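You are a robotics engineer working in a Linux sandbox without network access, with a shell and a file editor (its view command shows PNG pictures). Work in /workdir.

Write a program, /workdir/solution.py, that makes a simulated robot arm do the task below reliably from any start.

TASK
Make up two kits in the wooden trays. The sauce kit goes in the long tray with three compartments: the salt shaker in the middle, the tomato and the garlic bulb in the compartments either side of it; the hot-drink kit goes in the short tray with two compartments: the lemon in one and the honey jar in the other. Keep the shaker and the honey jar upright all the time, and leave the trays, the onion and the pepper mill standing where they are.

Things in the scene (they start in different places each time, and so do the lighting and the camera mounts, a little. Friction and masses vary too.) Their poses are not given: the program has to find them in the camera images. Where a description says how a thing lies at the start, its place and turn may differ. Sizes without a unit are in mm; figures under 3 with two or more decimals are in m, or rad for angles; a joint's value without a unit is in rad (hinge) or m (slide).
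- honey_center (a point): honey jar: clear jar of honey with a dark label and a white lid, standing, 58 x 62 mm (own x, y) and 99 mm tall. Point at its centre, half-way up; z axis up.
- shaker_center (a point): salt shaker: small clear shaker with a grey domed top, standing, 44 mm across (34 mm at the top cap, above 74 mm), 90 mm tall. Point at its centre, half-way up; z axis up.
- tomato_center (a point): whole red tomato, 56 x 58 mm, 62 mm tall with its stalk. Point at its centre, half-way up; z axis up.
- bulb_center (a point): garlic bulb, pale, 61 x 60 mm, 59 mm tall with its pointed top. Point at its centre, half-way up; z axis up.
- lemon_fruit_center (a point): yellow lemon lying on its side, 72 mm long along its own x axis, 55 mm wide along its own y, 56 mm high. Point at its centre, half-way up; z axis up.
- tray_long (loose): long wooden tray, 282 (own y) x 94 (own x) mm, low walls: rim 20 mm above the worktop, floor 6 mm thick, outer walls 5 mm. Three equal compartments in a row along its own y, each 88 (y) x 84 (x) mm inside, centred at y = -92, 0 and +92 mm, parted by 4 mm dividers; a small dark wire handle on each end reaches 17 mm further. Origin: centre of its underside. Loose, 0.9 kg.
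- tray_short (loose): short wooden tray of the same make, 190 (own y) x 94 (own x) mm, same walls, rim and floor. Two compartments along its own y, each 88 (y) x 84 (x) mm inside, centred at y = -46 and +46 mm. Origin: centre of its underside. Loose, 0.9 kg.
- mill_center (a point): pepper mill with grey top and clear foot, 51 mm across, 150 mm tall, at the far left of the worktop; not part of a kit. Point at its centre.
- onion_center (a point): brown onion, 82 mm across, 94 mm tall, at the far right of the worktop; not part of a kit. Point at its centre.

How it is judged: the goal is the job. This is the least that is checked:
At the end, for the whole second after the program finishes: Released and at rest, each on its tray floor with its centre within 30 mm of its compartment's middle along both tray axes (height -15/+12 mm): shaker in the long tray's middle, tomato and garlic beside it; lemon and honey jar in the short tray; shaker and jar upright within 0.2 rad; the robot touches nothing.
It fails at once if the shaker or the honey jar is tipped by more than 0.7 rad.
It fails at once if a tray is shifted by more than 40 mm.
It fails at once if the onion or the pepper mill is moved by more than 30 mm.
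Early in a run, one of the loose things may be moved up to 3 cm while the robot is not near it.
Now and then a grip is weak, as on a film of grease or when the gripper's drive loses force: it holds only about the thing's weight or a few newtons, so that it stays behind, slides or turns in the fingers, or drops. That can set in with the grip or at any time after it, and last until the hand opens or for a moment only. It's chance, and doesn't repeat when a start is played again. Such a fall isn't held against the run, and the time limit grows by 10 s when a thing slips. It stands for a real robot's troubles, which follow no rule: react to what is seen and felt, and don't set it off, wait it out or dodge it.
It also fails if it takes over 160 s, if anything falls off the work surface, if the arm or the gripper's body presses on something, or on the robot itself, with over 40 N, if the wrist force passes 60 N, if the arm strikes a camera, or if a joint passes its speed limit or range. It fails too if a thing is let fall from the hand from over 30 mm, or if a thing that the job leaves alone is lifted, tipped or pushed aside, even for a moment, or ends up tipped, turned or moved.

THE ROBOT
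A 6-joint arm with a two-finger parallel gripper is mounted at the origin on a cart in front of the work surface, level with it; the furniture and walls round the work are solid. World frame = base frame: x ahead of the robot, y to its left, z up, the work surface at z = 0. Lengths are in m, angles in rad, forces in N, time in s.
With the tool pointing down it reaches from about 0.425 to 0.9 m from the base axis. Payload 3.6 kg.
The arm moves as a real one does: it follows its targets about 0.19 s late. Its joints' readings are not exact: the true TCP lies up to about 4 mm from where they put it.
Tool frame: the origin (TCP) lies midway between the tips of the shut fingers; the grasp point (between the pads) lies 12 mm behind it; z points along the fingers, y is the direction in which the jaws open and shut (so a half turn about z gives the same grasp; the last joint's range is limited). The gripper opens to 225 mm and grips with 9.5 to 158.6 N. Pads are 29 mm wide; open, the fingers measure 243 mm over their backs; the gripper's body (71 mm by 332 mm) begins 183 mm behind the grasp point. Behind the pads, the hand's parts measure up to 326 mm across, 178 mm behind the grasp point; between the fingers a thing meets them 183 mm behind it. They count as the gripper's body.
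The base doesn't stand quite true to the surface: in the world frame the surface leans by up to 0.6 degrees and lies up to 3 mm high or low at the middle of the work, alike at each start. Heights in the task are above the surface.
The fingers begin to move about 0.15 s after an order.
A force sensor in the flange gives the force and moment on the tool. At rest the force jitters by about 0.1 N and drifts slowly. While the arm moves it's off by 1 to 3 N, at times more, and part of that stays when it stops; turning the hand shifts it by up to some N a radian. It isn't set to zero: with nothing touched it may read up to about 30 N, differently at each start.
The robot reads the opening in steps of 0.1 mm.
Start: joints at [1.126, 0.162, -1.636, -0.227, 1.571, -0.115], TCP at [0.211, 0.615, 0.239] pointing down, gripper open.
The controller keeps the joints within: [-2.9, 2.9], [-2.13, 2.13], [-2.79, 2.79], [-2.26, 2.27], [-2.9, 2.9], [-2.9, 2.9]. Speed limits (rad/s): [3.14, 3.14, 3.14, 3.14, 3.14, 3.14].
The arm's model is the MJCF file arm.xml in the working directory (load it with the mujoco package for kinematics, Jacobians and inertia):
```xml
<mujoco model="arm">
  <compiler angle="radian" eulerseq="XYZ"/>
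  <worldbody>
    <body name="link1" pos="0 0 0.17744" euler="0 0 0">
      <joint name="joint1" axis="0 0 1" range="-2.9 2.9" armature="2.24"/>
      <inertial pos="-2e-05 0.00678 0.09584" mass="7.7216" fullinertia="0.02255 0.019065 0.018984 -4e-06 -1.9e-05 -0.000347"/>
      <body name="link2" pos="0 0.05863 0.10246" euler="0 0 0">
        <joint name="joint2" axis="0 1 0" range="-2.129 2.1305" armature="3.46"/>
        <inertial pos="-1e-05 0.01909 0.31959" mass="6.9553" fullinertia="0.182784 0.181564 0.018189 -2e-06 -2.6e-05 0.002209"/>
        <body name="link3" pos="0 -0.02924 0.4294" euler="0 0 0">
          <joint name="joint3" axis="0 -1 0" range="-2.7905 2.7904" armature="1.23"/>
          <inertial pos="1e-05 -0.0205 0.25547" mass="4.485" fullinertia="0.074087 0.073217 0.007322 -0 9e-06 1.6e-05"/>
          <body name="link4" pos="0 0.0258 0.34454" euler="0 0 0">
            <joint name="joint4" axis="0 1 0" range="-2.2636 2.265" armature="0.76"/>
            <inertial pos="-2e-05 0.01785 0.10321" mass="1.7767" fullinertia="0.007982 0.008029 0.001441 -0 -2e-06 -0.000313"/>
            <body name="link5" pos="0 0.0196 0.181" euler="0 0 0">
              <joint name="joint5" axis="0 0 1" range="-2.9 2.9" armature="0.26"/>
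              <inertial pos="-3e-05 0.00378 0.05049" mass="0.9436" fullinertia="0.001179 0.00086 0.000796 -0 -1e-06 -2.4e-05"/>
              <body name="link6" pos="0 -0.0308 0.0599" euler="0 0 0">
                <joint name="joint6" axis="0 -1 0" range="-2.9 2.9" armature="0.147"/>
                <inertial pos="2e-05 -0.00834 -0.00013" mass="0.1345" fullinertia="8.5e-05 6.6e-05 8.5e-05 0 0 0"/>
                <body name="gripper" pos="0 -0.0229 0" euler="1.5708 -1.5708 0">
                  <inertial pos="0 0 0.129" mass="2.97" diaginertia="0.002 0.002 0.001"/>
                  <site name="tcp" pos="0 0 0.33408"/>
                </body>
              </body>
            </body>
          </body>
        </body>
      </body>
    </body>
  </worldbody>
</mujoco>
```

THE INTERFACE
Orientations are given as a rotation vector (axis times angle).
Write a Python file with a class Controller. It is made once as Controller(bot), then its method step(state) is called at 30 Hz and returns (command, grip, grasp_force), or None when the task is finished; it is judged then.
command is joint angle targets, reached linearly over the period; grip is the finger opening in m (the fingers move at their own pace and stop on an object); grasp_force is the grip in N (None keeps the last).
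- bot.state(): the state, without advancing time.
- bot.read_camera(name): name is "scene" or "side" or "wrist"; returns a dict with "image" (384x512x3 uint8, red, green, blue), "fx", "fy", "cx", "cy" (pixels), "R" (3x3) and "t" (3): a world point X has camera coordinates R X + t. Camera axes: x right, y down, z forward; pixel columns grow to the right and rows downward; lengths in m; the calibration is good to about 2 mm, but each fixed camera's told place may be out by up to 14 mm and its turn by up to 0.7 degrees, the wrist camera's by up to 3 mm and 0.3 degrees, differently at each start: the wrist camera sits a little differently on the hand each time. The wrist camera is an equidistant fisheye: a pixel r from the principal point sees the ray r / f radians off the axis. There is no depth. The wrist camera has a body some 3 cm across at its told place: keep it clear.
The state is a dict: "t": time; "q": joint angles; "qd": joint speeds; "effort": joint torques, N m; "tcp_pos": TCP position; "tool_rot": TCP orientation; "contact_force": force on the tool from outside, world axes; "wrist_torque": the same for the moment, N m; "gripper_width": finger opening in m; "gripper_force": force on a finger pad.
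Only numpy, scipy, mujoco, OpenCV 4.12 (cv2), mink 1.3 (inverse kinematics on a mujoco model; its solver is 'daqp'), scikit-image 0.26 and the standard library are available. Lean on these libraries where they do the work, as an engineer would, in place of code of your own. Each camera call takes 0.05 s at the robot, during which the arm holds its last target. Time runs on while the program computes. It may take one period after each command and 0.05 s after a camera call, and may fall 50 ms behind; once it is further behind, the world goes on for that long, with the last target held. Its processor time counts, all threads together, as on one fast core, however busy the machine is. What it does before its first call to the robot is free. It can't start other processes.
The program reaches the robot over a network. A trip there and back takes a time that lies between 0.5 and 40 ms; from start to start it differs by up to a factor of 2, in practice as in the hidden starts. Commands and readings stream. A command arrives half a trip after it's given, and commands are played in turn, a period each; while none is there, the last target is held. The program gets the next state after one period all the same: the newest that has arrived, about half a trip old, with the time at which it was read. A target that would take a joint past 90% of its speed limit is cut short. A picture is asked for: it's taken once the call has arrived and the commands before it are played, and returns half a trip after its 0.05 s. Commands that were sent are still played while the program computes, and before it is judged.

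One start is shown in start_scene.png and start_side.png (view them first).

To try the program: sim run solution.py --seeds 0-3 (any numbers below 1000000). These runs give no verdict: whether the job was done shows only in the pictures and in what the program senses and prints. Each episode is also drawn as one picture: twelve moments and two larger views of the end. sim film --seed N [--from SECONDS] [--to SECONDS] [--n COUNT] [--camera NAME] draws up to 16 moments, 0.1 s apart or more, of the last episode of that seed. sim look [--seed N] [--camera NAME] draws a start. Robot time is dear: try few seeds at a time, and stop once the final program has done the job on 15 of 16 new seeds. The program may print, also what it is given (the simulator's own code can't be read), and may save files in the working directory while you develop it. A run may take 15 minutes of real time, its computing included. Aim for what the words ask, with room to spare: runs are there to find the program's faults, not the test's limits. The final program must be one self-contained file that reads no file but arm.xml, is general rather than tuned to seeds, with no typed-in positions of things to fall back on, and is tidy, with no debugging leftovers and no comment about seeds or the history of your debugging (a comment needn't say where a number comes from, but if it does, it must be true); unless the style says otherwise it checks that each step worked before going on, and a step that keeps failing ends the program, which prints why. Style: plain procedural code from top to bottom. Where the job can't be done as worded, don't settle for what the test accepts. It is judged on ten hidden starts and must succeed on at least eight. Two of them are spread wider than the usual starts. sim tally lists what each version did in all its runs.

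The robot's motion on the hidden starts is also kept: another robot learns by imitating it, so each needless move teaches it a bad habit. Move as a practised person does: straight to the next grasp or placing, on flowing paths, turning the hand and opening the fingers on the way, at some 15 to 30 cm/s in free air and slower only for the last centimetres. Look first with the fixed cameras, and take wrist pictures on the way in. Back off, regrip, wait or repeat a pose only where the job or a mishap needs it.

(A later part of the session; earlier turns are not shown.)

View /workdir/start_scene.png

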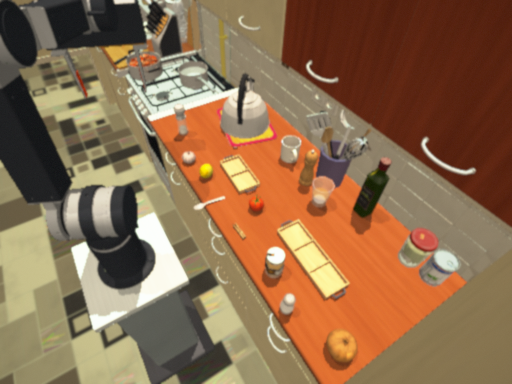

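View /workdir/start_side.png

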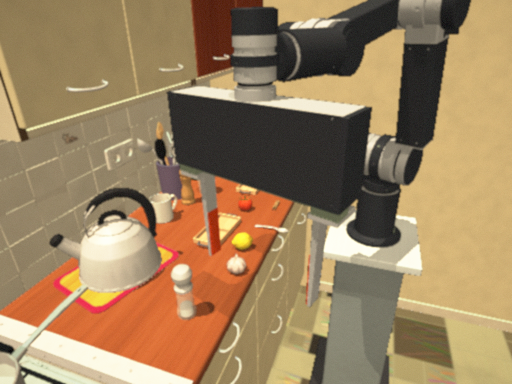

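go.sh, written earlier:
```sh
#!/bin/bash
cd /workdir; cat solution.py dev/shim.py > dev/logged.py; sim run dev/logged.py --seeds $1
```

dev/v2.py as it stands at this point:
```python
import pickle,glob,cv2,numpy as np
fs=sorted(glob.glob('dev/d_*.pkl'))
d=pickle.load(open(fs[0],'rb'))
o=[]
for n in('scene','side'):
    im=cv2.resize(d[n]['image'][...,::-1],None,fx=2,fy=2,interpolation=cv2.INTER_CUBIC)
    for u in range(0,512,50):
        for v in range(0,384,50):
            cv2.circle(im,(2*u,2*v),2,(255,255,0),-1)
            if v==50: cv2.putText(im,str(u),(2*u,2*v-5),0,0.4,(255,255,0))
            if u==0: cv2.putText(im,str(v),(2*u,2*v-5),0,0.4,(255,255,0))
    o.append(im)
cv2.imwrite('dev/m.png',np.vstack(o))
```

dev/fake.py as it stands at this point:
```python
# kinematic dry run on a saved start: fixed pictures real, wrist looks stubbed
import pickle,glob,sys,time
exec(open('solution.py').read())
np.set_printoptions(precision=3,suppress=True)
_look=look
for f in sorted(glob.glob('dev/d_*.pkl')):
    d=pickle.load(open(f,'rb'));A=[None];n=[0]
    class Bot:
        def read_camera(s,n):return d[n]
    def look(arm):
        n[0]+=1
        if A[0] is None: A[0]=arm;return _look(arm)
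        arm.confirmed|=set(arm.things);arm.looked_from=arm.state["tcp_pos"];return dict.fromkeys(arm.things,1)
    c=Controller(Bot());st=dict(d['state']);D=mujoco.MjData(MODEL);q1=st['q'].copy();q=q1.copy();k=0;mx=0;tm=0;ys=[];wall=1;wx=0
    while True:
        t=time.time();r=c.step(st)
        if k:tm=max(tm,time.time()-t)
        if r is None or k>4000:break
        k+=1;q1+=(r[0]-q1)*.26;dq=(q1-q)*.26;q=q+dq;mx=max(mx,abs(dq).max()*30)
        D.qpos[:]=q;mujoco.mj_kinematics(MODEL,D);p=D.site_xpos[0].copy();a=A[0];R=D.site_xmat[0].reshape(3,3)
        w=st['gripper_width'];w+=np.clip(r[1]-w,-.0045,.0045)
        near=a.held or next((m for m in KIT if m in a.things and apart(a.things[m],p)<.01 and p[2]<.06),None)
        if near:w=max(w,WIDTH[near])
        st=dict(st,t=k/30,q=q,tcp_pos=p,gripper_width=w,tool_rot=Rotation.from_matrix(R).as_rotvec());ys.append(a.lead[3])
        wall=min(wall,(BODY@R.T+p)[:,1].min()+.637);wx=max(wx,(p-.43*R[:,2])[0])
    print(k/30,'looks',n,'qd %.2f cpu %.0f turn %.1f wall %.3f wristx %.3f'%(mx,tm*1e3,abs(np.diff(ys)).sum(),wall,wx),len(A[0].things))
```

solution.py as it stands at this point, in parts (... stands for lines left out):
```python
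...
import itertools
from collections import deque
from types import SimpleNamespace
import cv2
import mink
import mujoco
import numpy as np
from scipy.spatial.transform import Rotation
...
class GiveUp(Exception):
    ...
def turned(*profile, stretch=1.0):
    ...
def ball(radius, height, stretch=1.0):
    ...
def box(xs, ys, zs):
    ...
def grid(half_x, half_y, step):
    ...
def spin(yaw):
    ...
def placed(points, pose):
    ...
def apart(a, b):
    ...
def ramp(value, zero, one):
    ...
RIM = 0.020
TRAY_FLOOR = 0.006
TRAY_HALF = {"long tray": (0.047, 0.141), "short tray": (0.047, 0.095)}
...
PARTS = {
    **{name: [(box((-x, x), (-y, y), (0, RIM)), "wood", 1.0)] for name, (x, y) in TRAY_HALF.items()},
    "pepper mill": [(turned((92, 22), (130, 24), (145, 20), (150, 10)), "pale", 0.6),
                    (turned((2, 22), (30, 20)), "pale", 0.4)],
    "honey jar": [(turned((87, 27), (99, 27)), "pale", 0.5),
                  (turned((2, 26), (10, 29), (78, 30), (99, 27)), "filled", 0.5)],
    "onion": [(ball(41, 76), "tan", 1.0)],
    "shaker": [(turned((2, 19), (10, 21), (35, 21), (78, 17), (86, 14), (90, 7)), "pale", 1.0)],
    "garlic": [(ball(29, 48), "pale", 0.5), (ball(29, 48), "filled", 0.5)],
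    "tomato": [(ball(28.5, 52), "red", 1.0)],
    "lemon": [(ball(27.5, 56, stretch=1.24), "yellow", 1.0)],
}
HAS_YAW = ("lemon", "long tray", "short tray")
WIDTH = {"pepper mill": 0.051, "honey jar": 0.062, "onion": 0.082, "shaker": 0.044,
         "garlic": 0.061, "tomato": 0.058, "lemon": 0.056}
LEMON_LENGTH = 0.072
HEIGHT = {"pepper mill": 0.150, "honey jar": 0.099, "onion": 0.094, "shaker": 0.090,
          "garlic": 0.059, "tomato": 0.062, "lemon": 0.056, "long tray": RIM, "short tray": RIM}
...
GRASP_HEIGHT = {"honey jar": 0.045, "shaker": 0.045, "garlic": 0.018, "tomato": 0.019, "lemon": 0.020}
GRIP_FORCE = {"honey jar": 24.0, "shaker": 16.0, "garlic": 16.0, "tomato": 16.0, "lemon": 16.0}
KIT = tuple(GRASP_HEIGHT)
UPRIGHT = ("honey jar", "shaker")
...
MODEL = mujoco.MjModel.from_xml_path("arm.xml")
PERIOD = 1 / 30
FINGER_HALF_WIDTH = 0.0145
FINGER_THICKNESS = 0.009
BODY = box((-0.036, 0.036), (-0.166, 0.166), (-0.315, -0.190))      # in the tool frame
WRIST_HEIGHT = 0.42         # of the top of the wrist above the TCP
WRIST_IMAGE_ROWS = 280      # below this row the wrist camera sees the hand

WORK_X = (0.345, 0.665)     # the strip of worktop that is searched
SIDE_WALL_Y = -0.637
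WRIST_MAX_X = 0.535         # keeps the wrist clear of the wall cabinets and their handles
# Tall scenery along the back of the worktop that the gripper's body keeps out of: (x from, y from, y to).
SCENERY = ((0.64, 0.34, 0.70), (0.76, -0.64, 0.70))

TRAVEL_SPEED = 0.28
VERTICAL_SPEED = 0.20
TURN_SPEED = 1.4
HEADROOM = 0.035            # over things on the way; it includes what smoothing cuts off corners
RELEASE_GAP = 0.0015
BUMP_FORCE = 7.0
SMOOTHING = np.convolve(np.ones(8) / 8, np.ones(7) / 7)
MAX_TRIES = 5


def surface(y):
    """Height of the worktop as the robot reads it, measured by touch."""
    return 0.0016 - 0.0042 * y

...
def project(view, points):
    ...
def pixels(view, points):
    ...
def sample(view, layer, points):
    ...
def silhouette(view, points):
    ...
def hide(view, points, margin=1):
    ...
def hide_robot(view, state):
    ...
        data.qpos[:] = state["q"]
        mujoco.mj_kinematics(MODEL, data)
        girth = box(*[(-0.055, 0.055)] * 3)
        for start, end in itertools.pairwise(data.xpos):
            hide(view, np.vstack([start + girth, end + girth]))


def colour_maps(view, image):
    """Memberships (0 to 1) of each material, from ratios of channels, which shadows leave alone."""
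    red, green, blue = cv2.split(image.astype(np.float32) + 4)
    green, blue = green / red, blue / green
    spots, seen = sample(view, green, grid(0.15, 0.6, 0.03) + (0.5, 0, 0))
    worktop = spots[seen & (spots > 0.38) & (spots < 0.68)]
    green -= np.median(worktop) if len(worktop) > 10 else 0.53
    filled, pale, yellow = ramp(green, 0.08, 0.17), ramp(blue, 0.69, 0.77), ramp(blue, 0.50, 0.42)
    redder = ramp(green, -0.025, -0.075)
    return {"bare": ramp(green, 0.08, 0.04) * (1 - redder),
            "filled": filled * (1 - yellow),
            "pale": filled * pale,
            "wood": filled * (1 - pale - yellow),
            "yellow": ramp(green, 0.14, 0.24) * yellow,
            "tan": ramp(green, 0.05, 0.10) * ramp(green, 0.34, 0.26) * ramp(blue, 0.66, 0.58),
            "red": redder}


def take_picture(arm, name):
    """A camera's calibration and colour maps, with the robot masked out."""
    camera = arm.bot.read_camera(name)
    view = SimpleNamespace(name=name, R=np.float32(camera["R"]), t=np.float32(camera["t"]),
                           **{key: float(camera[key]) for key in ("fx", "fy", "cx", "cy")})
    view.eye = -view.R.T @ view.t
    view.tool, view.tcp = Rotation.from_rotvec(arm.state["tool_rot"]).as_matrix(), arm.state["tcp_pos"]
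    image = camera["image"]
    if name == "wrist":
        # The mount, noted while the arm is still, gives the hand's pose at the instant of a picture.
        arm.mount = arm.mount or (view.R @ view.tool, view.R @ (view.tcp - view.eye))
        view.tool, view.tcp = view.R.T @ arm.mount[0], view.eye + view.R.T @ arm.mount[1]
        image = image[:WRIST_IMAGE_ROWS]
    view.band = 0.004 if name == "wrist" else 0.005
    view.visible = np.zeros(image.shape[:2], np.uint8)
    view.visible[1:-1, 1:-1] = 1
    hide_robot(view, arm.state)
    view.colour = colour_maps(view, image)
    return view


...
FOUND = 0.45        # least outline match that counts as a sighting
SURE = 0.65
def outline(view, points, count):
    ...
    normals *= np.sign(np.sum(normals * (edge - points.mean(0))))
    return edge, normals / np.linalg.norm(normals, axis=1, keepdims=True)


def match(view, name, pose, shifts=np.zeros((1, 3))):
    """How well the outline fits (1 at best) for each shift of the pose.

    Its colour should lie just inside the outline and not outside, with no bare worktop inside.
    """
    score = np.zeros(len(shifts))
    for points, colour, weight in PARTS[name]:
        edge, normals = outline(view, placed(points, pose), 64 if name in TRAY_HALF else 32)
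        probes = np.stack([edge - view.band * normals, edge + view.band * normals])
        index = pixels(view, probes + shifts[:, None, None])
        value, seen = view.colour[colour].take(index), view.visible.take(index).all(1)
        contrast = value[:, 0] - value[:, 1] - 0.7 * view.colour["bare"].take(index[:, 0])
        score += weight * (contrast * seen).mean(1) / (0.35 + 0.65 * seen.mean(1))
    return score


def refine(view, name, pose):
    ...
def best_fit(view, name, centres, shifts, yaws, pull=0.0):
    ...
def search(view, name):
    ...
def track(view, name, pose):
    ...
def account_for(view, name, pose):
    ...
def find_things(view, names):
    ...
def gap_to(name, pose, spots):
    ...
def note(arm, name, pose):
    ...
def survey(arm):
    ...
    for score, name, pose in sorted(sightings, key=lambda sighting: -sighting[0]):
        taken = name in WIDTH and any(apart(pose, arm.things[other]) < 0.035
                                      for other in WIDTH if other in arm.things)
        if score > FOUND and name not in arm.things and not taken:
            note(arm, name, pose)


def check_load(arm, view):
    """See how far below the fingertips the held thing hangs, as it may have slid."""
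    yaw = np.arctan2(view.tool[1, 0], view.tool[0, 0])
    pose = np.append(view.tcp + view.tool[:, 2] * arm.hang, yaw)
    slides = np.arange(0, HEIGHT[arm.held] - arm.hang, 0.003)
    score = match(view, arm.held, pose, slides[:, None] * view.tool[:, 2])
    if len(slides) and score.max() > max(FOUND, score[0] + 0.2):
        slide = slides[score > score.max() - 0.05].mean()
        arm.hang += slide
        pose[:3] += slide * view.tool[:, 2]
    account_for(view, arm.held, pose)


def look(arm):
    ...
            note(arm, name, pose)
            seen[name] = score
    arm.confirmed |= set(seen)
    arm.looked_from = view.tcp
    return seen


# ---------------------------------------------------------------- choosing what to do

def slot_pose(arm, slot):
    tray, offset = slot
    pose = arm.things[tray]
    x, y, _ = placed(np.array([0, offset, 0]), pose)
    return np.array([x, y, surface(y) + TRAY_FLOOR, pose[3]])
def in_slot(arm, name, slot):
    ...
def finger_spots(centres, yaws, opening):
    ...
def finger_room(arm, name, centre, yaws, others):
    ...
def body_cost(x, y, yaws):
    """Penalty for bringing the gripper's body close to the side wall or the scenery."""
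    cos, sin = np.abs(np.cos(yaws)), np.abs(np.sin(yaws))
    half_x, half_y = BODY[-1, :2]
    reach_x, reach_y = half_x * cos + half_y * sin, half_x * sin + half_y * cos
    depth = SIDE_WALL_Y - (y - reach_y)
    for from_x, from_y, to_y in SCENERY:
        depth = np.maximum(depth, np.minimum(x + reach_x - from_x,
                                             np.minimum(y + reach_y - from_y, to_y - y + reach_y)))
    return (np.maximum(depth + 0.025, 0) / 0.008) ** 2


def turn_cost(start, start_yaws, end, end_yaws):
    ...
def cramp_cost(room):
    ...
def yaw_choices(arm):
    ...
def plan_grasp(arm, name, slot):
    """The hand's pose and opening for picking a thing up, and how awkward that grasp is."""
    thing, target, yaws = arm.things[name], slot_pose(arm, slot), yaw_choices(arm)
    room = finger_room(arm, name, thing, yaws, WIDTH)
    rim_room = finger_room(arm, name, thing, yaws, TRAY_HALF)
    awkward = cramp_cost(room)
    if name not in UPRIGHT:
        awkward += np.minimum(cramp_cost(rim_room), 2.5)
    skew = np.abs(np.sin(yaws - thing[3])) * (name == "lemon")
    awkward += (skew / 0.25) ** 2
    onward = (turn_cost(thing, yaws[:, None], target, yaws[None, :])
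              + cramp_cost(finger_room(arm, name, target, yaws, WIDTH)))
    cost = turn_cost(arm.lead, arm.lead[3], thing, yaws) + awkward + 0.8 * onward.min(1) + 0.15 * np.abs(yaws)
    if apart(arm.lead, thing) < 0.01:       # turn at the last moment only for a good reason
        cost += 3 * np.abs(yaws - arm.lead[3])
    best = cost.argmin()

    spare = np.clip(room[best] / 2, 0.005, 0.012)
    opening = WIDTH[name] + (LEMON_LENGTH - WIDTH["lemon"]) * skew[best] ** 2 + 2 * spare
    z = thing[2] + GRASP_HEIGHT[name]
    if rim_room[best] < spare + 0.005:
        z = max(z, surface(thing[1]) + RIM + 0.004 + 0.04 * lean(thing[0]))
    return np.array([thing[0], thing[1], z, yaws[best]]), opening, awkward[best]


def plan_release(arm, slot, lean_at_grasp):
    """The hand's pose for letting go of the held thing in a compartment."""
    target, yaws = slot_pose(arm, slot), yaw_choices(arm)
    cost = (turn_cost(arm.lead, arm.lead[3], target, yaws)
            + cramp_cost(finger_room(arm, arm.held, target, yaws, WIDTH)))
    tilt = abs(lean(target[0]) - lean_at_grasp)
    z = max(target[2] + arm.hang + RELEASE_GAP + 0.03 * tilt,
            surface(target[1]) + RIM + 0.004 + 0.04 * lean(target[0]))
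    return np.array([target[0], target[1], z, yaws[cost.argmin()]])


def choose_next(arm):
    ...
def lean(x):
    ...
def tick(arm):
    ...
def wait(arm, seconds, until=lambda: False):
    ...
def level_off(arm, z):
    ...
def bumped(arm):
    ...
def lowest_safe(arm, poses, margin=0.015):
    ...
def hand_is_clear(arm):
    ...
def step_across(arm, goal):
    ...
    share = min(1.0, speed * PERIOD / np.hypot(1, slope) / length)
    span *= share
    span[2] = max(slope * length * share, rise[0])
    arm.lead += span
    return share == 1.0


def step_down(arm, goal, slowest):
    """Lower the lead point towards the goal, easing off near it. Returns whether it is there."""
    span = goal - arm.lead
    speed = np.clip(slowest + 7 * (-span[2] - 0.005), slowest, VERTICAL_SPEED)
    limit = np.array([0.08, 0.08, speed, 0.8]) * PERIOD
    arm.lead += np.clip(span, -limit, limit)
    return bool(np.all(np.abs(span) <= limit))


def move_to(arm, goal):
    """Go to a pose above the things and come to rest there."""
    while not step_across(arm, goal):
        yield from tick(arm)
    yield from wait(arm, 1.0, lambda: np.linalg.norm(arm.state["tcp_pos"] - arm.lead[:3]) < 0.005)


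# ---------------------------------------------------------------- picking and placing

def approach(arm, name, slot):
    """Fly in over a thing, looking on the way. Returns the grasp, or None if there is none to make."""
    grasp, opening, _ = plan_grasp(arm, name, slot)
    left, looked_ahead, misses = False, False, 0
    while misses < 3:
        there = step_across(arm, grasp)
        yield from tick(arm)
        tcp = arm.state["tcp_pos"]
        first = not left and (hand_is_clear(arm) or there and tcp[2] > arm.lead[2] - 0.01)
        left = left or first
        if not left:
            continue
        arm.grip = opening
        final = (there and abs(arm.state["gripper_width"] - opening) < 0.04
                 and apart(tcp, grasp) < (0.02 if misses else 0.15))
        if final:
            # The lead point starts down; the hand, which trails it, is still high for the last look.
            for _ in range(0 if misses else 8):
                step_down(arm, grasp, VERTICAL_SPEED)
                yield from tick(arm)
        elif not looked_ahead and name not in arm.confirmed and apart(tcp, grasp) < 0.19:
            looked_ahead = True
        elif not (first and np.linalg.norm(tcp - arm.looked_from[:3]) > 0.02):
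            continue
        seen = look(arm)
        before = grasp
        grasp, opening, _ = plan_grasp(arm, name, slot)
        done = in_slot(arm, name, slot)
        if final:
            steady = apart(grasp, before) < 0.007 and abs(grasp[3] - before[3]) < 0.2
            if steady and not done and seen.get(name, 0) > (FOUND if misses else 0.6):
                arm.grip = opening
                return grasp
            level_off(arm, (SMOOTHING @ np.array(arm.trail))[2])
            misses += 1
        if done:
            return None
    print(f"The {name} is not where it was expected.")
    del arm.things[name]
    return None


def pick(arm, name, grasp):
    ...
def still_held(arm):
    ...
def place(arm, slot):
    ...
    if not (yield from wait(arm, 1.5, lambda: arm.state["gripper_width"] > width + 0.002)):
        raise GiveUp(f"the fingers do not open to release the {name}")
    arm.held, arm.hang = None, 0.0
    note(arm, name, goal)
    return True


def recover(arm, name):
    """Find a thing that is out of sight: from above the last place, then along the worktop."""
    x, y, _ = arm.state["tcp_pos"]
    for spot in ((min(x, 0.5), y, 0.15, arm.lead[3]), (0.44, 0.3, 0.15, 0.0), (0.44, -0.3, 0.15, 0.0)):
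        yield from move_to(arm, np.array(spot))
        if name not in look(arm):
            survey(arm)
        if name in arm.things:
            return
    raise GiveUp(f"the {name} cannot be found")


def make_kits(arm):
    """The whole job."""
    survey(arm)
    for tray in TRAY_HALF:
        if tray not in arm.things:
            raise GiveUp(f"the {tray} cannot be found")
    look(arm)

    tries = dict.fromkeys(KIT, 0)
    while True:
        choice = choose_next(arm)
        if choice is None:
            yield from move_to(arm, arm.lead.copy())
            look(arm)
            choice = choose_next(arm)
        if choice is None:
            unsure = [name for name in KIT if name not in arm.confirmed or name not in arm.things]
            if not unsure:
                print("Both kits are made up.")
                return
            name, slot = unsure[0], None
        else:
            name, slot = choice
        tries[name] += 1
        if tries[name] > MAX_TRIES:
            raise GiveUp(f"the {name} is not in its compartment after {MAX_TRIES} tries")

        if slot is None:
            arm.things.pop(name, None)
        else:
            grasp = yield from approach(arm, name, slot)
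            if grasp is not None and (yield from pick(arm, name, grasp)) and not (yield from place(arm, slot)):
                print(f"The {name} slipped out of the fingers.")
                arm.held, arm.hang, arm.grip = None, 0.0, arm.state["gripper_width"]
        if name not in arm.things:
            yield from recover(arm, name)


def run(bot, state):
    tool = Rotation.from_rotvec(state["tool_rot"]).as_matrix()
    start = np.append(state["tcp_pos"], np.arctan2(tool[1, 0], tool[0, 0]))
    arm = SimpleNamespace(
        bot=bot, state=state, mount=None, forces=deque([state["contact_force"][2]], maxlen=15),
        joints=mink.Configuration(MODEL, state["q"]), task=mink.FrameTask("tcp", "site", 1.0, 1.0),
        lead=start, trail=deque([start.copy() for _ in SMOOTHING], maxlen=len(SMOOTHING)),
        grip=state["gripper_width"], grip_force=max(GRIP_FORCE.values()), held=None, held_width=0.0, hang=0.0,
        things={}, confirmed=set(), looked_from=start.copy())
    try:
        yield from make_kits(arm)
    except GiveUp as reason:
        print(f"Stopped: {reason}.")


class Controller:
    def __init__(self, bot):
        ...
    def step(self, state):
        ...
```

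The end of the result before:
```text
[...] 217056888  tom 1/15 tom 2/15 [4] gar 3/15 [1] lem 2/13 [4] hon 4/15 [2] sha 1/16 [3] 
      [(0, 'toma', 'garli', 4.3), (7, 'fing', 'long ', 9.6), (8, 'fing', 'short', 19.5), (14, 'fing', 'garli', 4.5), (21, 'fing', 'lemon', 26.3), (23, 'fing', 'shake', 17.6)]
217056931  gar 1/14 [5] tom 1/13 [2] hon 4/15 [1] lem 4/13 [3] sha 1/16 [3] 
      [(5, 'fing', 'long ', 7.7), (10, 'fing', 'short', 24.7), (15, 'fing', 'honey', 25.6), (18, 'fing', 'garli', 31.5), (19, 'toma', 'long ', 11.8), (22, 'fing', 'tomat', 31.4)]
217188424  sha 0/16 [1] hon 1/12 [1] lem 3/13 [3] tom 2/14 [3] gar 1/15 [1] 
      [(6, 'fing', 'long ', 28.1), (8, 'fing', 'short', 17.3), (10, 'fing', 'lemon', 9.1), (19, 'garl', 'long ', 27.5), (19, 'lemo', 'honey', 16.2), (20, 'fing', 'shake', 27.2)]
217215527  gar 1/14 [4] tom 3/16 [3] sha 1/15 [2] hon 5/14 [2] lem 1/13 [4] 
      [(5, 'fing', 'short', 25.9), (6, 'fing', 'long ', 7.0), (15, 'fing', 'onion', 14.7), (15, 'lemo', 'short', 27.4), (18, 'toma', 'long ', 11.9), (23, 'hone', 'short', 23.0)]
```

```bash
cd /workdir; cat > dev/v9.py <<'E'
__name__='x'
exec(open('dev/an.py').read())
D=[pickle.load(open(f,'rb')) for f in sorted(glob.glob('dev/d_*.pkl'))]
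rows=[[],[],[]]
for k in(24,9,10,6,19,20,4,3):
    d=D[k];v=mkview({},dict(cam=d['scene'],state=d['state'],name='scene'));s,p=search(v,'tomato');print(k,s,p*1e3)
    u,w=project(v,p[None,:3]+[0,0,.026]);u=int(u[0]);w=int(w[0]);sl=np.s_[w-15:w+15,u-15:u+15]
    f=d['scene']['image'].astype('f4')+4
    ims=[d['scene']['image'][sl][...,::-1],cv2.applyColorMap(np.clip((f[...,1]/f[...,0]-.3)[sl]/.4*255,0,255).astype('u1'),cv2.COLORMAP_TURBO),cv2.cvtColor((v.colour['red'][sl]*255).astype('u1'),8)]
    for r,im in zip(rows,ims):
        im=cv2.resize(im,None,fx=8,fy=8,interpolation=0);a,b=project(v,outline(v,placed(PARTS['tomato'][0][0],p),30)[0])
        for x,y in zip(a,b):cv2.circle(im,(int((x-u+15.5)*8),int((y-w+15.5)*8)),2,(255,0,255),-1)
        r.append(im)
cv2.imwrite('dev/m.png',np.vstack([np.hstack(r) for r in rows]))
E
python dev/v9.py
```

View /workdir/dev/m.png

```text
24 0.39978471398353577 [ 423.4 -121.1    1.8    0. ]
9 0.6685892343521118 [385.3 386.1  -0.2   0. ]
10 0.5955448746681213 [421.3 236.3   0.4   0. ]
6 0.6799813508987427 [ 517.8 -458.2    3.8    0. ]
19 0.6080552339553833 [409.3 159.6   1.1   0. ]
20 0.6851847171783447 [ 387.5 -223.1    2.4    0. ]
4 0.6639494299888611 [405.6 220.4   0.4   0. ]
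3 0.8572180271148682 [ 389.2 -278.     3.1    0. ]
```

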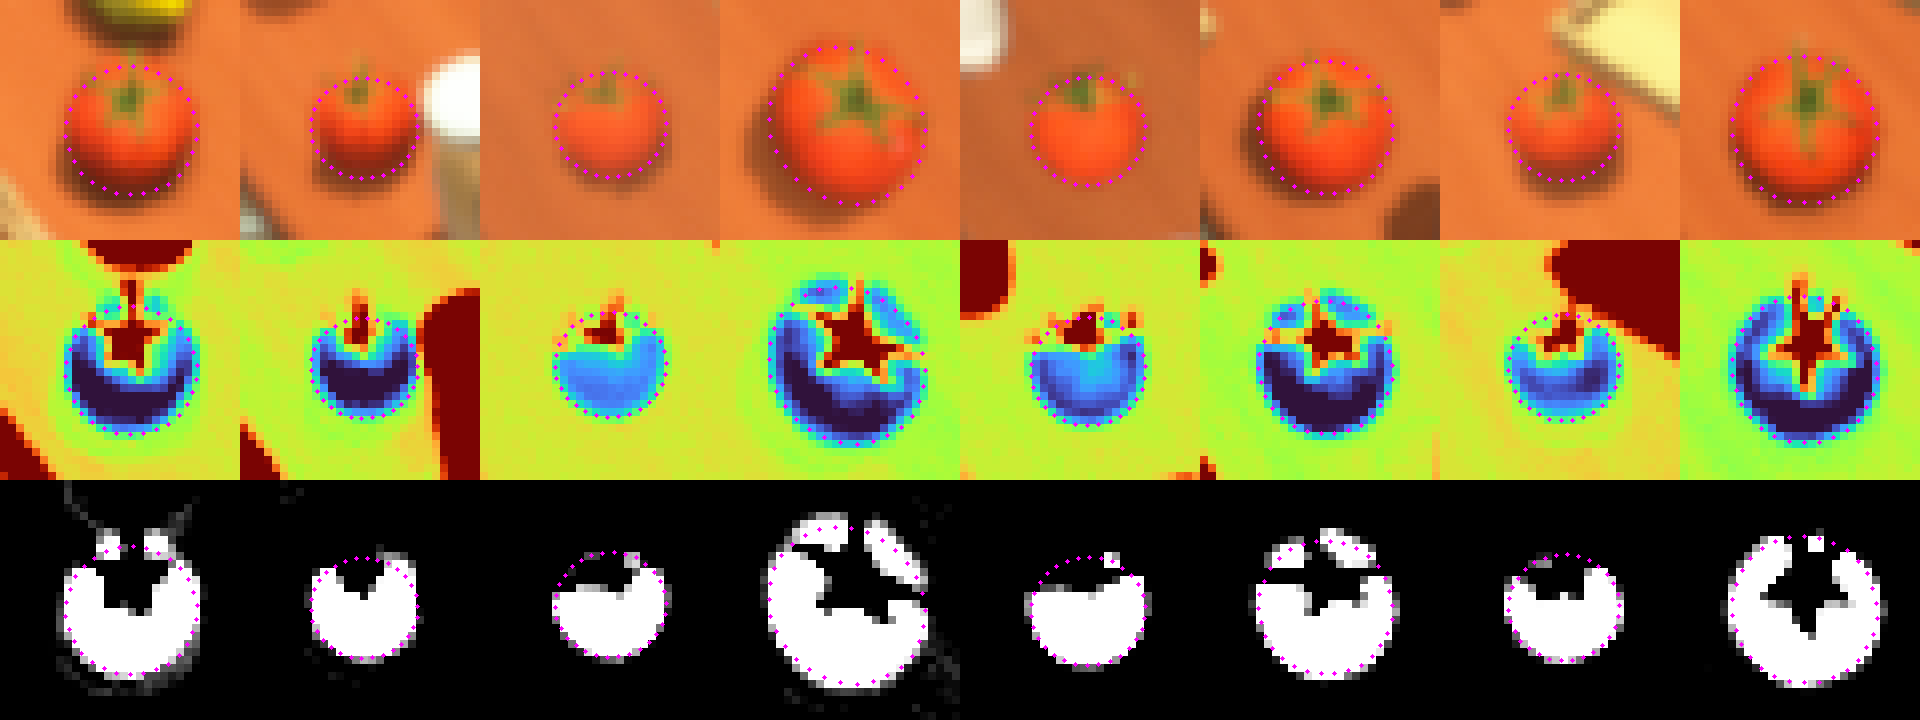

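```bash
cd /workdir; python - <<'E'
s=open('solution.py').read()
def rep(a,b):
    global s
    assert s.count(a)==1,a
    s=s.replace(a,b)
rep('''    redder = ramp(green, -0.025, -0.075)
''','''    # Closing fills in the tomato's stalk.
    redder = cv2.morphologyEx(ramp(green, -0.045, -0.095), cv2.MORPH_CLOSE, np.ones((7, 7), np.uint8))
''')
# worktop edge
rep('''WORK_X = (0.345, 0.665)     # the strip of worktop that is searched
SIDE_WALL_Y = -0.637
''','''FRONT_EDGE_X = 0.325
SIDE_WALL_Y = -0.637
STOVE_Y = 0.70
WORK_X = (0.345, 0.665)     # the strip of worktop that is searched
''')
rep('SCENERY = ((0.64, 0.34, 0.70), (0.76, -0.64, 0.70))','SCENERY = ((0.64, 0.34, STOVE_Y), (0.76, SIDE_WALL_Y, STOVE_Y))')
rep('''    Its colour should lie just inside the outline and not outside, with no bare worktop inside.
''','''    Its colour should lie just inside the outline and not outside, with no bare worktop inside.
    Stretches that are hidden, or stand against a like colour beyond the worktop, count for little.
''')
rep('''        contrast = value[:, 0] - value[:, 1] - 0.7''','''        seen &= (value[:, 1] < 0.5) | (view.on_worktop.take(index[:, 1]) > 0)
        contrast = value[:, 0] - value[:, 1] - 0.7''')
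rep('''    hide_robot(view, arm.state)
    view.colour =''','''    hide_robot(view, arm.state)
    view.on_worktop = worktop_mask(view)
    view.colour =''')
rep('''def colour_maps(''','''def worktop_mask(view):
    """The pixels whose rays meet the worktop."""
    corners = np.array([(FRONT_EDGE_X, SIDE_WALL_Y, 0), (0.9, SIDE_WALL_Y, 0),
                        (0.9, STOVE_Y, 0), (FRONT_EDGE_X, STOVE_Y, 0)])
    border = np.linspace(corners, np.roll(corners, -1, 0), 20, axis=1).reshape(-1, 3)
    polygon = np.stack(project(view, border), -1).round().astype(np.int32)
    return cv2.fillPoly(np.zeros_like(view.visible), [polygon], 1)


def colour_maps(''')
# look
a=s.index('def check_load(');b=s.index('# ---------------------------------------------------------------- choosing')
s=s[:a]+'''def load_pose(arm, view):
    yaw = np.arctan2(view.tool[1, 0], view.tool[0, 0])
    return np.append(view.tcp + view.tool[:, 2] * arm.hang, yaw)


def check_load(arm, view):
    """See how far below the fingertips the held thing hangs, as it may have slid."""
    slides = np.arange(0, max(HEIGHT[arm.held] - arm.hang, 0.001), 0.003)
    score = match(view, arm.held, load_pose(arm, view), slides[:, None] * view.tool[:, 2])
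    if score.max() > max(FOUND, score[0] + 0.2):
        arm.hang += slides[score > score.max() - 0.05].mean()
    account_for(view, arm.held, load_pose(arm, view))


def follow(arm, view, name):
    """Update a thing from a wrist picture. Returns its match, or None if it is out of sight."""
    before = arm.things[name]
    in_sight = sample(view, view.visible, placed(PARTS[name][0][0], before))[1].mean()
    if in_sight < 0.1:
        return None
    score, pose = track(view, name, before)
    if score > FOUND and (score > SURE or name not in arm.confirmed or apart(pose, before) < 0.006):
        note(arm, name, pose)
        return score
    if score > FOUND:       # it may have moved, but the view is poor
        arm.confirmed.discard(name)
        return None
    return 0.0 if in_sight > 0.9 else None


def look(arm):
    """Take a wrist picture and update everything in it. Returns the match of each thing seen."""
    view = take_picture(arm, "wrist")
    scores, unmasked = {}, view.visible.copy()
    for name in WIDTH:
        if name in arm.things or name == arm.held:
            account_for(view, name, load_pose(arm, view) if name == arm.held else arm.things[name])
    for name in TRAY_HALF:
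        scores[name] = follow(arm, view, name)
        account_for(view, name, arm.things[name])
    view.visible = unmasked
    if arm.held:
        check_load(arm, view)

    missing = [name for name in WIDTH if name not in arm.things and name != arm.held]
    for name in [name for name in PARTS if name in WIDTH and name in arm.things]:
        scores[name] = follow(arm, view, name)
        if scores[name] == 0 and name in KIT:
            missing.append(name)
        else:
            account_for(view, name, arm.things[name])
    for name, (score, pose) in find_things(view, missing).items():
        if score > SURE:
            note(arm, name, pose)
            scores[name] = score
    seen = {name: score for name, score in scores.items() if score}
    arm.confirmed |= set(seen)
    arm.looked_from = view.tcp
    return seen


'''+s[b:]
rep('''    return (np.maximum(depth + 0.025, 0) / 0.008) ** 2
''','''    # A leaning hand is best held with its jaws along the wall, so that both fingertips are level.
    return (np.maximum(depth + 0.025, 0) / 0.008) ** 2 + 100 * (depth > -0.01) + 15 * lean(x) * sin
''')
rep('''    """Penalty for bringing the gripper's body close to the side wall or the scenery."""''','''    """Penalty for bringing the gripper's body close to the side wall, the scenery or the cabinets."""''')
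rep('''def move_to(''','''def start_down(arm, goal):
    """Begin the descent. The hand trails the lead point, so it is still high enough to call it off."""
    for _ in range(8):
        step_down(arm, goal, 0.05)
        yield from tick(arm)


def call_off(arm):
    level_off(arm, (SMOOTHING @ np.array(arm.trail))[2])


def move_to(''')
a=s.index('def approach(');b=s.index('def recover(')
s=s[:a]+'''def is_tight(name, opening):
    return opening < WIDTH[name] + 0.018


def approach(arm, name, slot):
    """Fly in over a thing, looking on the way. Returns the grasp, or None if there is none to make."""
    grasp, opening, _ = plan_grasp(arm, name, slot)
    left, looked_ahead, misses = False, False, 0
    while misses < 3:
        there = step_across(arm, grasp)
        yield from tick(arm)
        tcp = arm.state["tcp_pos"]
        leaving = not left and (hand_is_clear(arm) or there and tcp[2] > arm.lead[2] - 0.01)
        left = left or leaving
        if not left:
            continue
        arm.grip = opening
        careful = misses > 0 or is_tight(name, opening)
        final = (there and abs(arm.state["gripper_width"] - opening) < 0.04
                 and apart(tcp, grasp) < (0.025 if careful else 0.15))
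        if final and not careful:
            yield from start_down(arm, grasp)
        elif not looked_ahead and name not in arm.confirmed and apart(tcp, grasp) < 0.19:
            looked_ahead = True
        elif not final and not (leaving and np.linalg.norm(tcp - arm.looked_from) > 0.02):
            continue

        seen, before = look(arm), grasp
        grasp, opening, _ = plan_grasp(arm, name, slot)
        done = in_slot(arm, name, slot)
        if final:
            steady = apart(grasp, before) < 0.007 and abs(grasp[3] - before[3]) < 0.2
            if steady and not done and seen.get(name, 0) > (FOUND if careful else 0.6):
                arm.grip = opening
                return grasp
            call_off(arm)
            misses += 1
        if done:
            return None
    print(f"The {name} is not where it was expected.")
    del arm.things[name]
    return None


def open_fingers(arm, name, opening):
    """Open the fingers, and wait only until they have let go."""
    width, arm.grip = arm.state["gripper_width"], opening
    if not (yield from wait(arm, 1.5, lambda: arm.state["gripper_width"] > width + 0.002)):
        raise GiveUp(f"the fingers do not let go of the {name}")


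def close_fingers(arm, name):
    """Close the fingers. Returns whether they stopped on something of the right width."""
    opening, arm.grip, arm.grip_force = arm.state["gripper_width"], 0.0, GRIP_FORCE[name]
    widths = deque([0.0, 1.0], maxlen=3)
    for _ in range(45):
        yield from tick(arm)
        widths.append(arm.state["gripper_width"])
        if np.ptp(widths) < 0.0005 and (widths[-1] < opening - 0.003 or arm.state["gripper_force"] > 3):
            break
    return abs(widths[-1] - WIDTH[name]) < 0.018


def lift_off(arm, slot):
    """Start the carry. If the grip is felt to give way before the thing has risen, stay down."""
    start, goal = arm.lead.copy(), plan_release(arm, slot)
    # Tall things go straight up by their height, so that one that stays behind isn't dragged over.
    straight_up = HEIGHT[arm.held] - arm.hang + 0.025 if arm.held in UPRIGHT else 0.0
    while straight_up > 0 or arm.state["tcp_pos"][2] < start[2] + 0.003:
        if straight_up > 0:
            straight_up -= VERTICAL_SPEED * PERIOD
            arm.lead[2] += VERTICAL_SPEED * PERIOD
        else:
            step_across(arm, goal)
        yield from tick(arm)
        if arm.state["gripper_force"] < arm.grip_force / 2 and arm.state["tcp_pos"][2] < start[2] + 0.001:
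            for pose in (arm.lead, *arm.trail):
                pose[:] = start
            return False
    return True


def pick(arm, name, grasp, slot):
    """Come down on a thing, grip it and lift it. Returns whether it is in the fingers."""
    opening = arm.grip
    fastest = 0.1 if is_tight(name, opening) else VERTICAL_SPEED
    while not step_down(arm, grasp, 0.1, fastest) or arm.state["tcp_pos"][2] > grasp[2] + 0.006:
        yield from tick(arm)
        if bumped(arm):
            level_off(arm, arm.state["tcp_pos"][2] + 0.001)
            print(f"The fingers touched something on the way down to the {name}.")
            return False

    pose = arm.things.pop(name)
    arm.confirmed.discard(name)
    arm.held, arm.hang, arm.grasp_lean = name, grasp[2] - pose[2], lean(grasp[0])
    for _ in range(3):
        if not (yield from close_fingers(arm, name)):
            print(f"The fingers did not close properly on the {name}.")
            break
        if (yield from lift_off(arm, slot)):
            return True
        print(f"The grip on the {name} is weak.")
        yield from open_fingers(arm, name, opening)
    arm.held, arm.hang, arm.grip = None, 0.0, opening
    yield from wait(arm, 1.0, lambda: arm.state["gripper_width"] > opening - 0.005)
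    arm.things[name] = pose
    return False


def still_held(arm):
    """If the fingers are closing further, wait to see whether they stop on the thing."""
    if arm.state["gripper_width"] > arm.held_width - 0.005:
        return True
    while abs(arm.state["gripper_width"] - arm.held_width) > 0.0005:
        arm.held_width = arm.state["gripper_width"]
        yield from wait(arm, 2 * PERIOD)
        if arm.state["gripper_width"] < SHUT:
            return False
    look(arm)
    return True


def carry(arm, slot):
    """Take the held thing to its compartment. Returns the release pose, or None if it was lost."""
    goal, check_height = plan_release(arm, slot), arm.state["tcp_pos"][2] + 0.025
    misses = 0
    while True:
        there = step_across(arm, goal)
        yield from tick(arm)
        final = there and apart(arm.state["tcp_pos"], goal) < (0.025 if misses else 0.15)
        if final and not misses:
            yield from start_down(arm, goal)
        if not (yield from still_held(arm)):
            return None
        if not final and arm.state["tcp_pos"][2] < check_height:
            continue

        seen, before, check_height = look(arm), goal, np.inf
        goal = plan_release(arm, slot)
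        if final:
            if slot[0] in seen and np.linalg.norm(goal[:3] - before[:3]) < 0.007 and abs(goal[3] - before[3]) < 0.2:
                return goal
            call_off(arm)
            misses += 1
            if misses == 4:
                print(f"The {slot[0]} is hard to see; going by its last known place.")
                return goal


def place(arm, slot):
    """Carry the held thing over, lower it and let go. Returns whether it stayed in the hand."""
    name, hang, width = arm.held, arm.hang, arm.state["gripper_width"]
    arm.held_width = width
    goal = yield from carry(arm, slot)
    if goal is None:
        return False

    # A thing that has slid in the fingers is lowered by feel.
    goal[2] -= min(arm.hang - hang, 0.008)
    slid = arm.hang > hang or arm.state["gripper_width"] < width - 0.0015
    while not step_down(arm, goal, 0.02 if slid else 0.05) or arm.state["tcp_pos"][2] > goal[2] + 0.002:
        yield from tick(arm)
        if arm.state["gripper_width"] < SHUT:
            return False
        if bumped(arm):
            level_off(arm, arm.state["tcp_pos"][2] + 0.001)
            break

    spare = np.clip(finger_room(arm, name, goal, goal[3], WIDTH) / 2, 0.004, 0.008)
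    yield from open_fingers(arm, name, max(arm.state["gripper_width"], WIDTH[name]) + 2 * spare)
    arm.held, arm.hang = None, 0.0
    note(arm, name, goal)
    return True


'''+s[b:]
rep('def plan_release(arm, slot, lean_at_grasp):','def plan_release(arm, slot):')
rep('- lean_at_grasp)','- arm.grasp_lean)')
rep('held_width=0.0, hang=0.0,','held_width=0.0, hang=0.0, grasp_lean=0.0,')
rep('looked_from=start.copy())','looked_from=None)')
rep('def step_down(arm, goal, slowest):','def step_down(arm, goal, slowest, fastest=VERTICAL_SPEED):')
rep('slowest, VERTICAL_SPEED)\n','slowest, fastest)\n')
rep('BUMP_FORCE = 7.0\n','BUMP_FORCE = 7.0\nSHUT = 0.006                # an opening this small holds nothing\n')
rep('''            if grasp is not None and (yield from pick(arm, name, grasp)) and not (yield from place(arm, slot)):
                print(f"The {name} slipped out of the fingers.")
                arm.held, arm.hang, arm.grip = None, 0.0, arm.state["gripper_width"]
''','''            lifted = grasp is not None and (yield from pick(arm, name, grasp, slot))
            if lifted and not (yield from place(arm, slot)):
                print(f"The {name} slipped out of the fingers.")
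                arm.held, arm.hang, arm.grip = None, 0.0, WIDTH[name] + 0.01
''')
open('solution.py','w').write(s)
s=open('dev/fake.py').read()
s=s.replace("st=dict(st,t=","st=dict(st,gripper_force=30*(bool(near) and w==WIDTH[near]),t=")
open('dev/fake.py','w').write(s)
E
cat > dev/t3.py <<'E'
__name__='x'
exec(open('dev/an.py').read())
# survey on all saved starts
for k,f in enumerate(sorted(glob.glob('dev/d_*.pkl'))):
    d=pickle.load(open(f,'rb'));o=[]
    R={c:find_things(mkview({},dict(cam=d[c],state=d['state'],name=c)),PARTS if c=='scene' else WIDTH) for c in('scene','side')}
    print(k,' '.join('%s %2.0f/%2.0f%s'%(n[:3],R['scene'].get(n,[0])[0]*100,R['side'].get(n,[0])[0]*100,'!' if n in R['scene'] and n in R['side'] and apart(R['scene'][n][1],R['side'][n][1])>.045 else ' ') for n in PARTS))
E
OMP_NUM_THREADS=1 python dev/t3.py; OMP_NUM_THREADS=1 python dev/fake.py 2>&1 | grep -v Both
```

```text
0 lon 94/ 0  sho 99/ 0  pep 60/84  hon 50/81  oni 99/ 0  sha 100/96  gar 63/94  tom 97/66! lem 100/47!
1 lon 99/ 0  sho 90/ 0  pep 61/89  hon 96/ 0  oni 96/ 0  sha 97/95  gar 100/ 0  tom 91/68  lem 100/80 
2 lon 100/ 0  sho 85/ 0  pep 58/ 0  hon 97/75  oni 100/ 0  sha 94/86  gar 100/68! tom 100/ 0  lem 100/94 
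3 lon 100/ 0  sho 97/ 0  pep 59/94  hon 95/ 0  oni 100/ 0  sha 92/ 0  gar 100/93  tom 98/ 0  lem 100/100 
4 lon 97/ 0  sho 94/ 0  pep 70/91  hon 89/ 0  oni 91/ 0  sha 100/ 0  gar 100/100  tom 66/69  lem 100/76 
5 lon 96/ 0  sho 100/ 0  pep 64/84  hon 96/ 0  oni 100/ 0  sha 100/54! gar 100/92  tom 71/74  lem 94/83 
6 lon 95/ 0  sho 100/ 0  pep 65/83  hon 89/ 0  oni 97/ 0  sha 98/88  gar 100/98  tom 97/ 0  lem 100/ 0 
7 lon 100/ 0  sho 98/ 0  pep 69/94  hon 97/ 0  oni 100/ 0  sha 100/ 0  gar 100/97  tom 96/65  lem 100/100 
8 lon 99/ 0  sho 97/ 0  pep  0/89  hon 78/68  oni 97/ 0  sha 95/83  gar 100/ 0  tom 99/53  lem 100/ 0 
9 lon 99/ 0  sho 98/ 0  pep 68/89  hon 93/57  oni 100/ 0  sha 100/57! gar 100/ 0  tom 78/67  lem 100/100 
10 lon 95/ 0  sho 97/ 0  pep 47/86  hon 85/69  oni 99/ 0  sha 100/45! gar 100/99  tom 54/69  lem 100/ 0 
11 lon 78/ 0  sho 96/ 0  pep 65/80  hon 86/61  oni 100/ 0  sha 100/57! gar 100/98  tom 98/ 0  lem 100/ 0 
12 lon 99/ 0  sho 86/ 0  pep 50/91  hon 97/ 0  oni 100/ 0  sha 97/94  gar 100/ 0  tom 68/88  lem 95/100 
13 lon 100/ 0  sho 74/ 0  pep 54/88  hon 87/58  oni 100/ 0  sha 91/95  gar 100/ 0  tom 94/85  lem 100/ 0 
14 lon 100/ 0  sho 95/ 0  pep  0/80  hon 89/74  oni 99/ 0  sha 97/82  gar 100/ 0  tom 97/88  lem 100/ 0 
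15 lon 100/ 0  sho 98/ 0  pep 56/94  hon 100/ 0  oni 100/ 0  sha 97/ 0  gar 100/87  tom 76/86  lem 100/100 
16 lon 100/ 0  sho 98/ 0  pep 65/78  hon 83/ 0  oni 99/ 0  sha 100/ 0  gar 100/97  tom 85/67  lem 100/72 
17 lon 100/ 0  sho 94/ 0  pep 56/87  hon 77/89  oni 94/ 0  sha 94/91  gar 100/ 0  tom 98/ 0  lem 100/48!
18 lon 100/ 0  sho 96/ 0  pep 67/87  hon 82/94  oni 95/ 0  sha 99/ 0  gar 80/92  tom 98/ 0  lem 99/100 
19 lon 97/ 0  sho 96/ 0  pep 54/85  hon 78/ 0  oni 93/ 0  sha 100/100  gar 100/ 0  tom 71/72  lem 100/76 
20 lon 95/ 0  sho 95/ 0  pep 58/90  hon 90/ 0  oni 98/ 0  sha 100/85  gar 97/91  tom 98/56  lem 100/99 
21 lon 99/ 0  sho 80/ 0  pep 64/88  hon 92/98  oni 100/ 0  sha 99/87  gar 100/63  tom 99/ 0  lem 100/100 
22 lon 97/ 0  sho 96/ 0  pep 70/91  hon 98/ 0  oni 78/ 0  sha 99/ 0  gar 100/92  tom 78/71  lem 99/ 0 
23 lon 100/ 0  sho 93/ 0  pep 66/85  hon 94/ 0  oni 96/ 0  sha 100/82  gar 100/90  tom 99/ 0  lem 98/76 
24 lon 100/ 0  sho 99/ 0  pep 65/94  hon 97/90  oni 99/ 0  sha 90/77  gar 100/ 0  tom 91/ 0  lem 98/74 
25 lon 87/ 0  sho 99/ 0  pep 60/84  hon 91/ 0  oni 100/ 0  sha 100/100  gar 97/100  tom 97/ 0  lem 100/ 0 
24.666666666666668 looks [22] qd 1.01 cpu 27 turn 1.8 wall 0.159 wristx 0.535 9
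25.5 looks [22] qd 1.53 cpu 23 turn 0.9 wall 0.191 wristx 0.535 9
23.833333333333332 looks [21] qd 1.21 cpu 28 turn 2.0 wall 0.163 wristx 0.531 9
27.6 looks [22] qd 1.40 cpu 28 turn 1.6 wall 0.032 wristx 0.536 9
26.733333333333334 looks [22] qd 1.34 cpu 28 turn 2.4 wall 0.128 wristx 0.530 9
23.533333333333335 looks [22] qd 0.73 cpu 28 turn 1.1 wall 0.063 wristx 0.533 9
25.333333333333332 looks [22] qd 0.78 cpu 23 turn 2.2 wall 0.026 wristx 0.536 9
25.233333333333334 looks [22] qd 0.80 cpu 28 turn 0.7 wall 0.098 wristx 0.532 9
25.1 looks [22] qd 0.73 cpu 28 turn 1.2 wall 0.058 wristx 0.536 9
23.733333333333334 looks [22] qd 0.77 cpu 27 turn 0.2 wall 0.208 wristx 0.535 9
25.7 looks [21] qd 1.05 cpu 27 turn 1.9 wall 0.027 wristx 0.536 9
24.833333333333332 looks [21] qd 1.44 cpu 28 turn 3.3 wall 0.049 wristx 0.522 9
25.2 looks [21] qd 0.89 cpu 28 turn 1.2 wall 0.104 wristx 0.530 9
24.666666666666668 looks [22] qd 0.75 cpu 27 turn 0.6 wall 0.166 wristx 0.535 9
23.966666666666665 looks [21] qd 1.36 cpu 27 turn 1.8 wall 0.104 wristx 0.535 9
27.2 looks [22] qd 1.34 cpu 28 turn 1.5 wall 0.050 wristx 0.533 9
23.533333333333335 looks [21] qd 1.58 cpu 27 turn 2.0 wall 0.246 wristx 0.536 9
23.266666666666666 looks [22] qd 0.86 cpu 28 turn 0.9 wall 0.084 wristx 0.524 9
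25.133333333333333 looks [22] qd 1.48 cpu 39 turn 2.1 wall 0.027 wristx 0.535 9
25.533333333333335 looks [22] qd 0.86 cpu 41 turn 1.2 wall 0.180 wristx 0.535 9
26.0 looks [22] qd 0.83 cpu 29 turn 1.0 wall 0.053 wristx 0.535 9
21.933333333333334 looks [22] qd 0.82 cpu 28 turn 0.6 wall 0.310 wristx 0.529 9
23.9 looks [22] qd 0.74 cpu 30 turn 1.2 wall 0.067 wristx 0.535 9
23.933333333333334 looks [21] qd 0.88 cpu 28 turn 1.5 wall 0.025 wristx 0.535 9
24.5 looks [22] qd 1.59 cpu 28 turn 3.3 wall 0.090 wristx 0.530 9
24.766666666666666 looks [22] qd 1.52 cpu 29 turn 2.6 wall 0.106 wristx 0.534 9
```

```bash
cd /workdir; python - <<'E'
s=open('solution.py').read()
def rep(a,b):
    global s
    assert s.count(a)==1,a
    s=s.replace(a,b)
rep('''    awkward += (skew / 0.25) ** 2
''','''    awkward += (skew / 0.25) ** 2
    for blocked in arm.blocked_yaws[name]:
        awkward += 10 * (np.abs(np.sin(yaws - blocked)) < 0.5)
''')
rep('''            print(f"The fingers touched''','''            arm.blocked_yaws[name].append(grasp[3])
            print(f"The fingers touched''')
rep('looked_from=None)','looked_from=None, blocked_yaws={name: [] for name in KIT})')
open('solution.py','w').write(s)
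E
rm dev/r_2167*; dev/go.sh 8-15 | grep -v drawn; python dev/an.py 8 | grep -E "r_|final|False|recover|approach|hang [6-9]"; python dev/clear.py 8
```

```text
seed 8: ran (31.07 s, 0.33 s of it while the program computed)
  peaks (forces smoothed over 0.04 s; joint_speed as a share of its limit): {'wrist_N': 8.48, 'joint_speed': 0.26}
  printed:
    /workdir/dev/r_217741807.pkl
    The grip on the shaker is weak.
    Both kits are made up.
seed 9: ran (29.31 s, 0.26 s of it while the program computed)
  peaks (forces smoothed over 0.04 s; joint_speed as a share of its limit): {'wrist_N': 7.95, 'joint_speed': 0.26}
  printed:
    /workdir/dev/r_217741684.pkl
    Both kits are made up.
seed 10: ran (30.8 s, 0.32 s of it while the program computed)
  peaks (forces smoothed over 0.04 s; joint_speed as a share of its limit): {'wrist_N': 8.33, 'joint_speed': 0.33}
  printed:
    /workdir/dev/r_217740854.pkl
    Both kits are made up.
seed 11: stopped at 28.43 s: the arm or the gripper's body pressed on something with over 40 N (gripper body/arm wrist3 on wall_right2_c7) (28.43 s, 0.36 s of it while the program computed)
  peaks (forces smoothed over 0.04 s; joint_speed as a share of its limit): {'wrist_N': 48.63, 'joint_speed': 0.46}
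  printed:
    /workdir/dev/r_217741007.pkl
    The grip on the tomato is weak.
    The grip on the tomato is weak.
seed 12: ran (32.38 s, 0.34 s of it while the program computed)
  peaks (forces smoothed over 0.04 s; joint_speed as a share of its limit): {'wrist_N': 9.34, 'joint_speed': 0.36}
  printed:
    /workdir/dev/r_217856666.pkl
    The grip on the shaker is weak.
    Both kits are made up.
seed 13: ran (29.75 s, 0.32 s of it while the program computed)
  peaks (forces smoothed over 0.04 s; joint_speed as a share of its limit): {'wrist_N': 8.3, 'joint_speed': 0.41}
  printed:
    /workdir/dev/r_217880251.pkl
    Both kits are made up.
seed 14: ran (30.91 s, 0.28 s of it while the program computed)
  peaks (forces smoothed over 0.04 s; joint_speed as a share of its limit): {'wrist_N': 11.2, 'joint_speed': 0.38}
  printed:
    /workdir/dev/r_217910515.pkl
    The grip on the honey jar is weak.
    The grip on the garlic is weak.
    Both kits are made up.
seed 15: ran (29.32 s, 0.32 s of it while the program computed)
  peaks (forces smoothed over 0.04 s; joint_speed as a share of its limit): {'wrist_N': 17.23, 'joint_speed': 0.4}
  printed:
    /workdir/dev/r_217917012.pkl
    Both kits are made up.
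8 run
dev/r_217740854.pkl
  final  hon(5,1) sha(2,1) gar(3,-1) tom(2,6) lem(6,5) pics 26 cpu ms [  74.5   77.4   78.2   80.   101.  1123.2] maxdt 0.09
dev/r_217741007.pkl
  final  hon(1,0) gar(-2,4) tom(-1,0) lem(2,-0) pics 24 cpu ms [  66.3   69.    80.    86.8  122.3 1179.4] maxdt 0.09
dev/r_217741684.pkl
  final  hon(-0,0) sha(-1,1) gar(-1,-2) tom(-1,-2) lem(-0,0) pics 28 cpu ms [ 77.9  77.9  85.   99.6 125.9 985.5] maxdt 0.09
dev/r_217741807.pkl
  final  hon(2,1) sha(-2,3) gar(-1,-1) tom(-1,1) lem(-0,-3) pics 25 cpu ms [  75.8   83.9   86.8   97.9  117.6 1155.5] maxdt 0.09
dev/r_217856666.pkl
  final  hon(-6,3) sha(-2,3) gar(0,-2) tom(-1,3) lem(-2,-1) pics 26 cpu ms [  48.8   48.9   56.6   58.9   68.6 1173.9] maxdt 0.09
dev/r_217880251.pkl
  final  hon(-1,-0) sha(-2,1) gar(-1,-0) tom(-2,-1) lem(-1,1) pics 25 cpu ms [  47.5   49.2   50.7   53.3   56.1 1002.1] maxdt 0.09
dev/r_217910515.pkl
  final  hon(0,1) sha(-1,1) gar(1,-1) tom(-2,0) lem(-0,-0) pics 26 cpu ms [ 45.9  53.5  54.7  64.   69.8 966.9] maxdt 0.09
dev/r_217917012.pkl
  final  hon(-1,3) sha(0,1) gar(2,6) tom(7,-6) lem(-1,-9) pics 28 cpu ms [ 56.6  59.2  64.5  66.4  68.9 986.5] maxdt 0.09
217740854  hon 2/15 [1] lem 5/13 [1] sha 6/16 [1] gar 5/14 [3] tom 2/16 [3] 
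      [(7, 'fing', 'long ', 23.7), (8, 'fing', 'short', 13.4), (15, 'toma', 'long ', 27.8), (19, 'garl', 'long ', 23.1), (20, 'fing', 'shake', 28.9), (22, 'fing', 'onion', 10.2)]
217741007  tom 6/14 [3] gar 3/15 [1] hon 3/14 [4] lem 5/9 [0] sha 5/16 
      [(6, 'fing', 'long ', 12.0), (7, 'fing', 'onion', 20.4), (8, 'fing', 'short', 24.2), (18, 'toma', 'long ', 5.8), (19, 'fing', 'honey', 24.6), (20, 'garl', 'long ', 11.4)]
217741684  tom 3/13 [0] gar 5/14 [2] sha 5/16 [2] lem 5/13 [2] hon 6/13 [4] 
      [(7, 'fing', 'long ', 13.2), (8, 'fing', 'short', 22.0), (9, 'fing', 'lemon', 27.3), (21, 'fing', 'shake', 18.4), (22, 'lemo', 'short', 21.4), (23, 'shak', 'long ', 16.9)]
217741807  hon 1/14 [1] sha 3/16 [1] lem 3/13 [2] tom 2/14 [2] gar 2/14 [1] 
      [(7, 'fing', 'long ', 28.6), (8, 'fing', 'short', 19.1), (17, 'fing', 'honey', 19.4), (20, 'fing', 'shake', 23.7), (22, 'shak', 'long ', 12.6), (22, 'toma', 'long ', 22.8)]
217856666  tom 1/13 [2] hon 5/15 [1] lem 2/13 [1] sha 5/16 [1] gar 4/15 [3] 
      [(6, 'fing', 'long ', 8.0), (8, 'fing', 'short', 3.0), (10, 'garl', 'long ', 27.7), (19, 'fing', 'shake', 29.1), (20, 'lemo', 'short', 18.4), (20, 'shak', 'tomat', 24.4)]
217880251  tom 3/14 [1] sha 5/16 [0] gar 4/13 [2] lem 5/13 [1] hon 5/14 [3] 
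      [(5, 'fing', 'long ', 19.3), (12, 'fing', 'short', 22.7), (12, 'lemo', 'long ', 19.2), (13, 'fing', 'lemon', 12.5), (20, 'lemo', 'honey', 21.6), (24, 'hone', 'short', 24.7)]
217910515  hon 3/15 [1] sha 2/16 [1] gar 5/15 [3] tom 2/16 [2] lem 5/13 [1] 
      [(6, 'fing', 'long ', 18.6), (9, 'fing', 'short', 28.6), (15, 'fing', 'shake', 19.5), (19, 'fing', 'lemon', 20.7), (20, 'toma', 'long ', 22.8), (21, 'fing', 'honey', 28.8)]
217917012  hon 4/13 [2] sha 3/16 [3] tom 6/15 [1] gar 5/15 [2] lem 1/13 [4] 
      [(5, 'fing', 'long ', 22.5), (8, 'fing', 'short', 27.0), (16, 'fing', 'shake', 18.2), (17, 'fing', 'honey', 27.2), (24, 'fing', 'onion', 14.2), (24, 'garl', 'shake', 21.0)]
```

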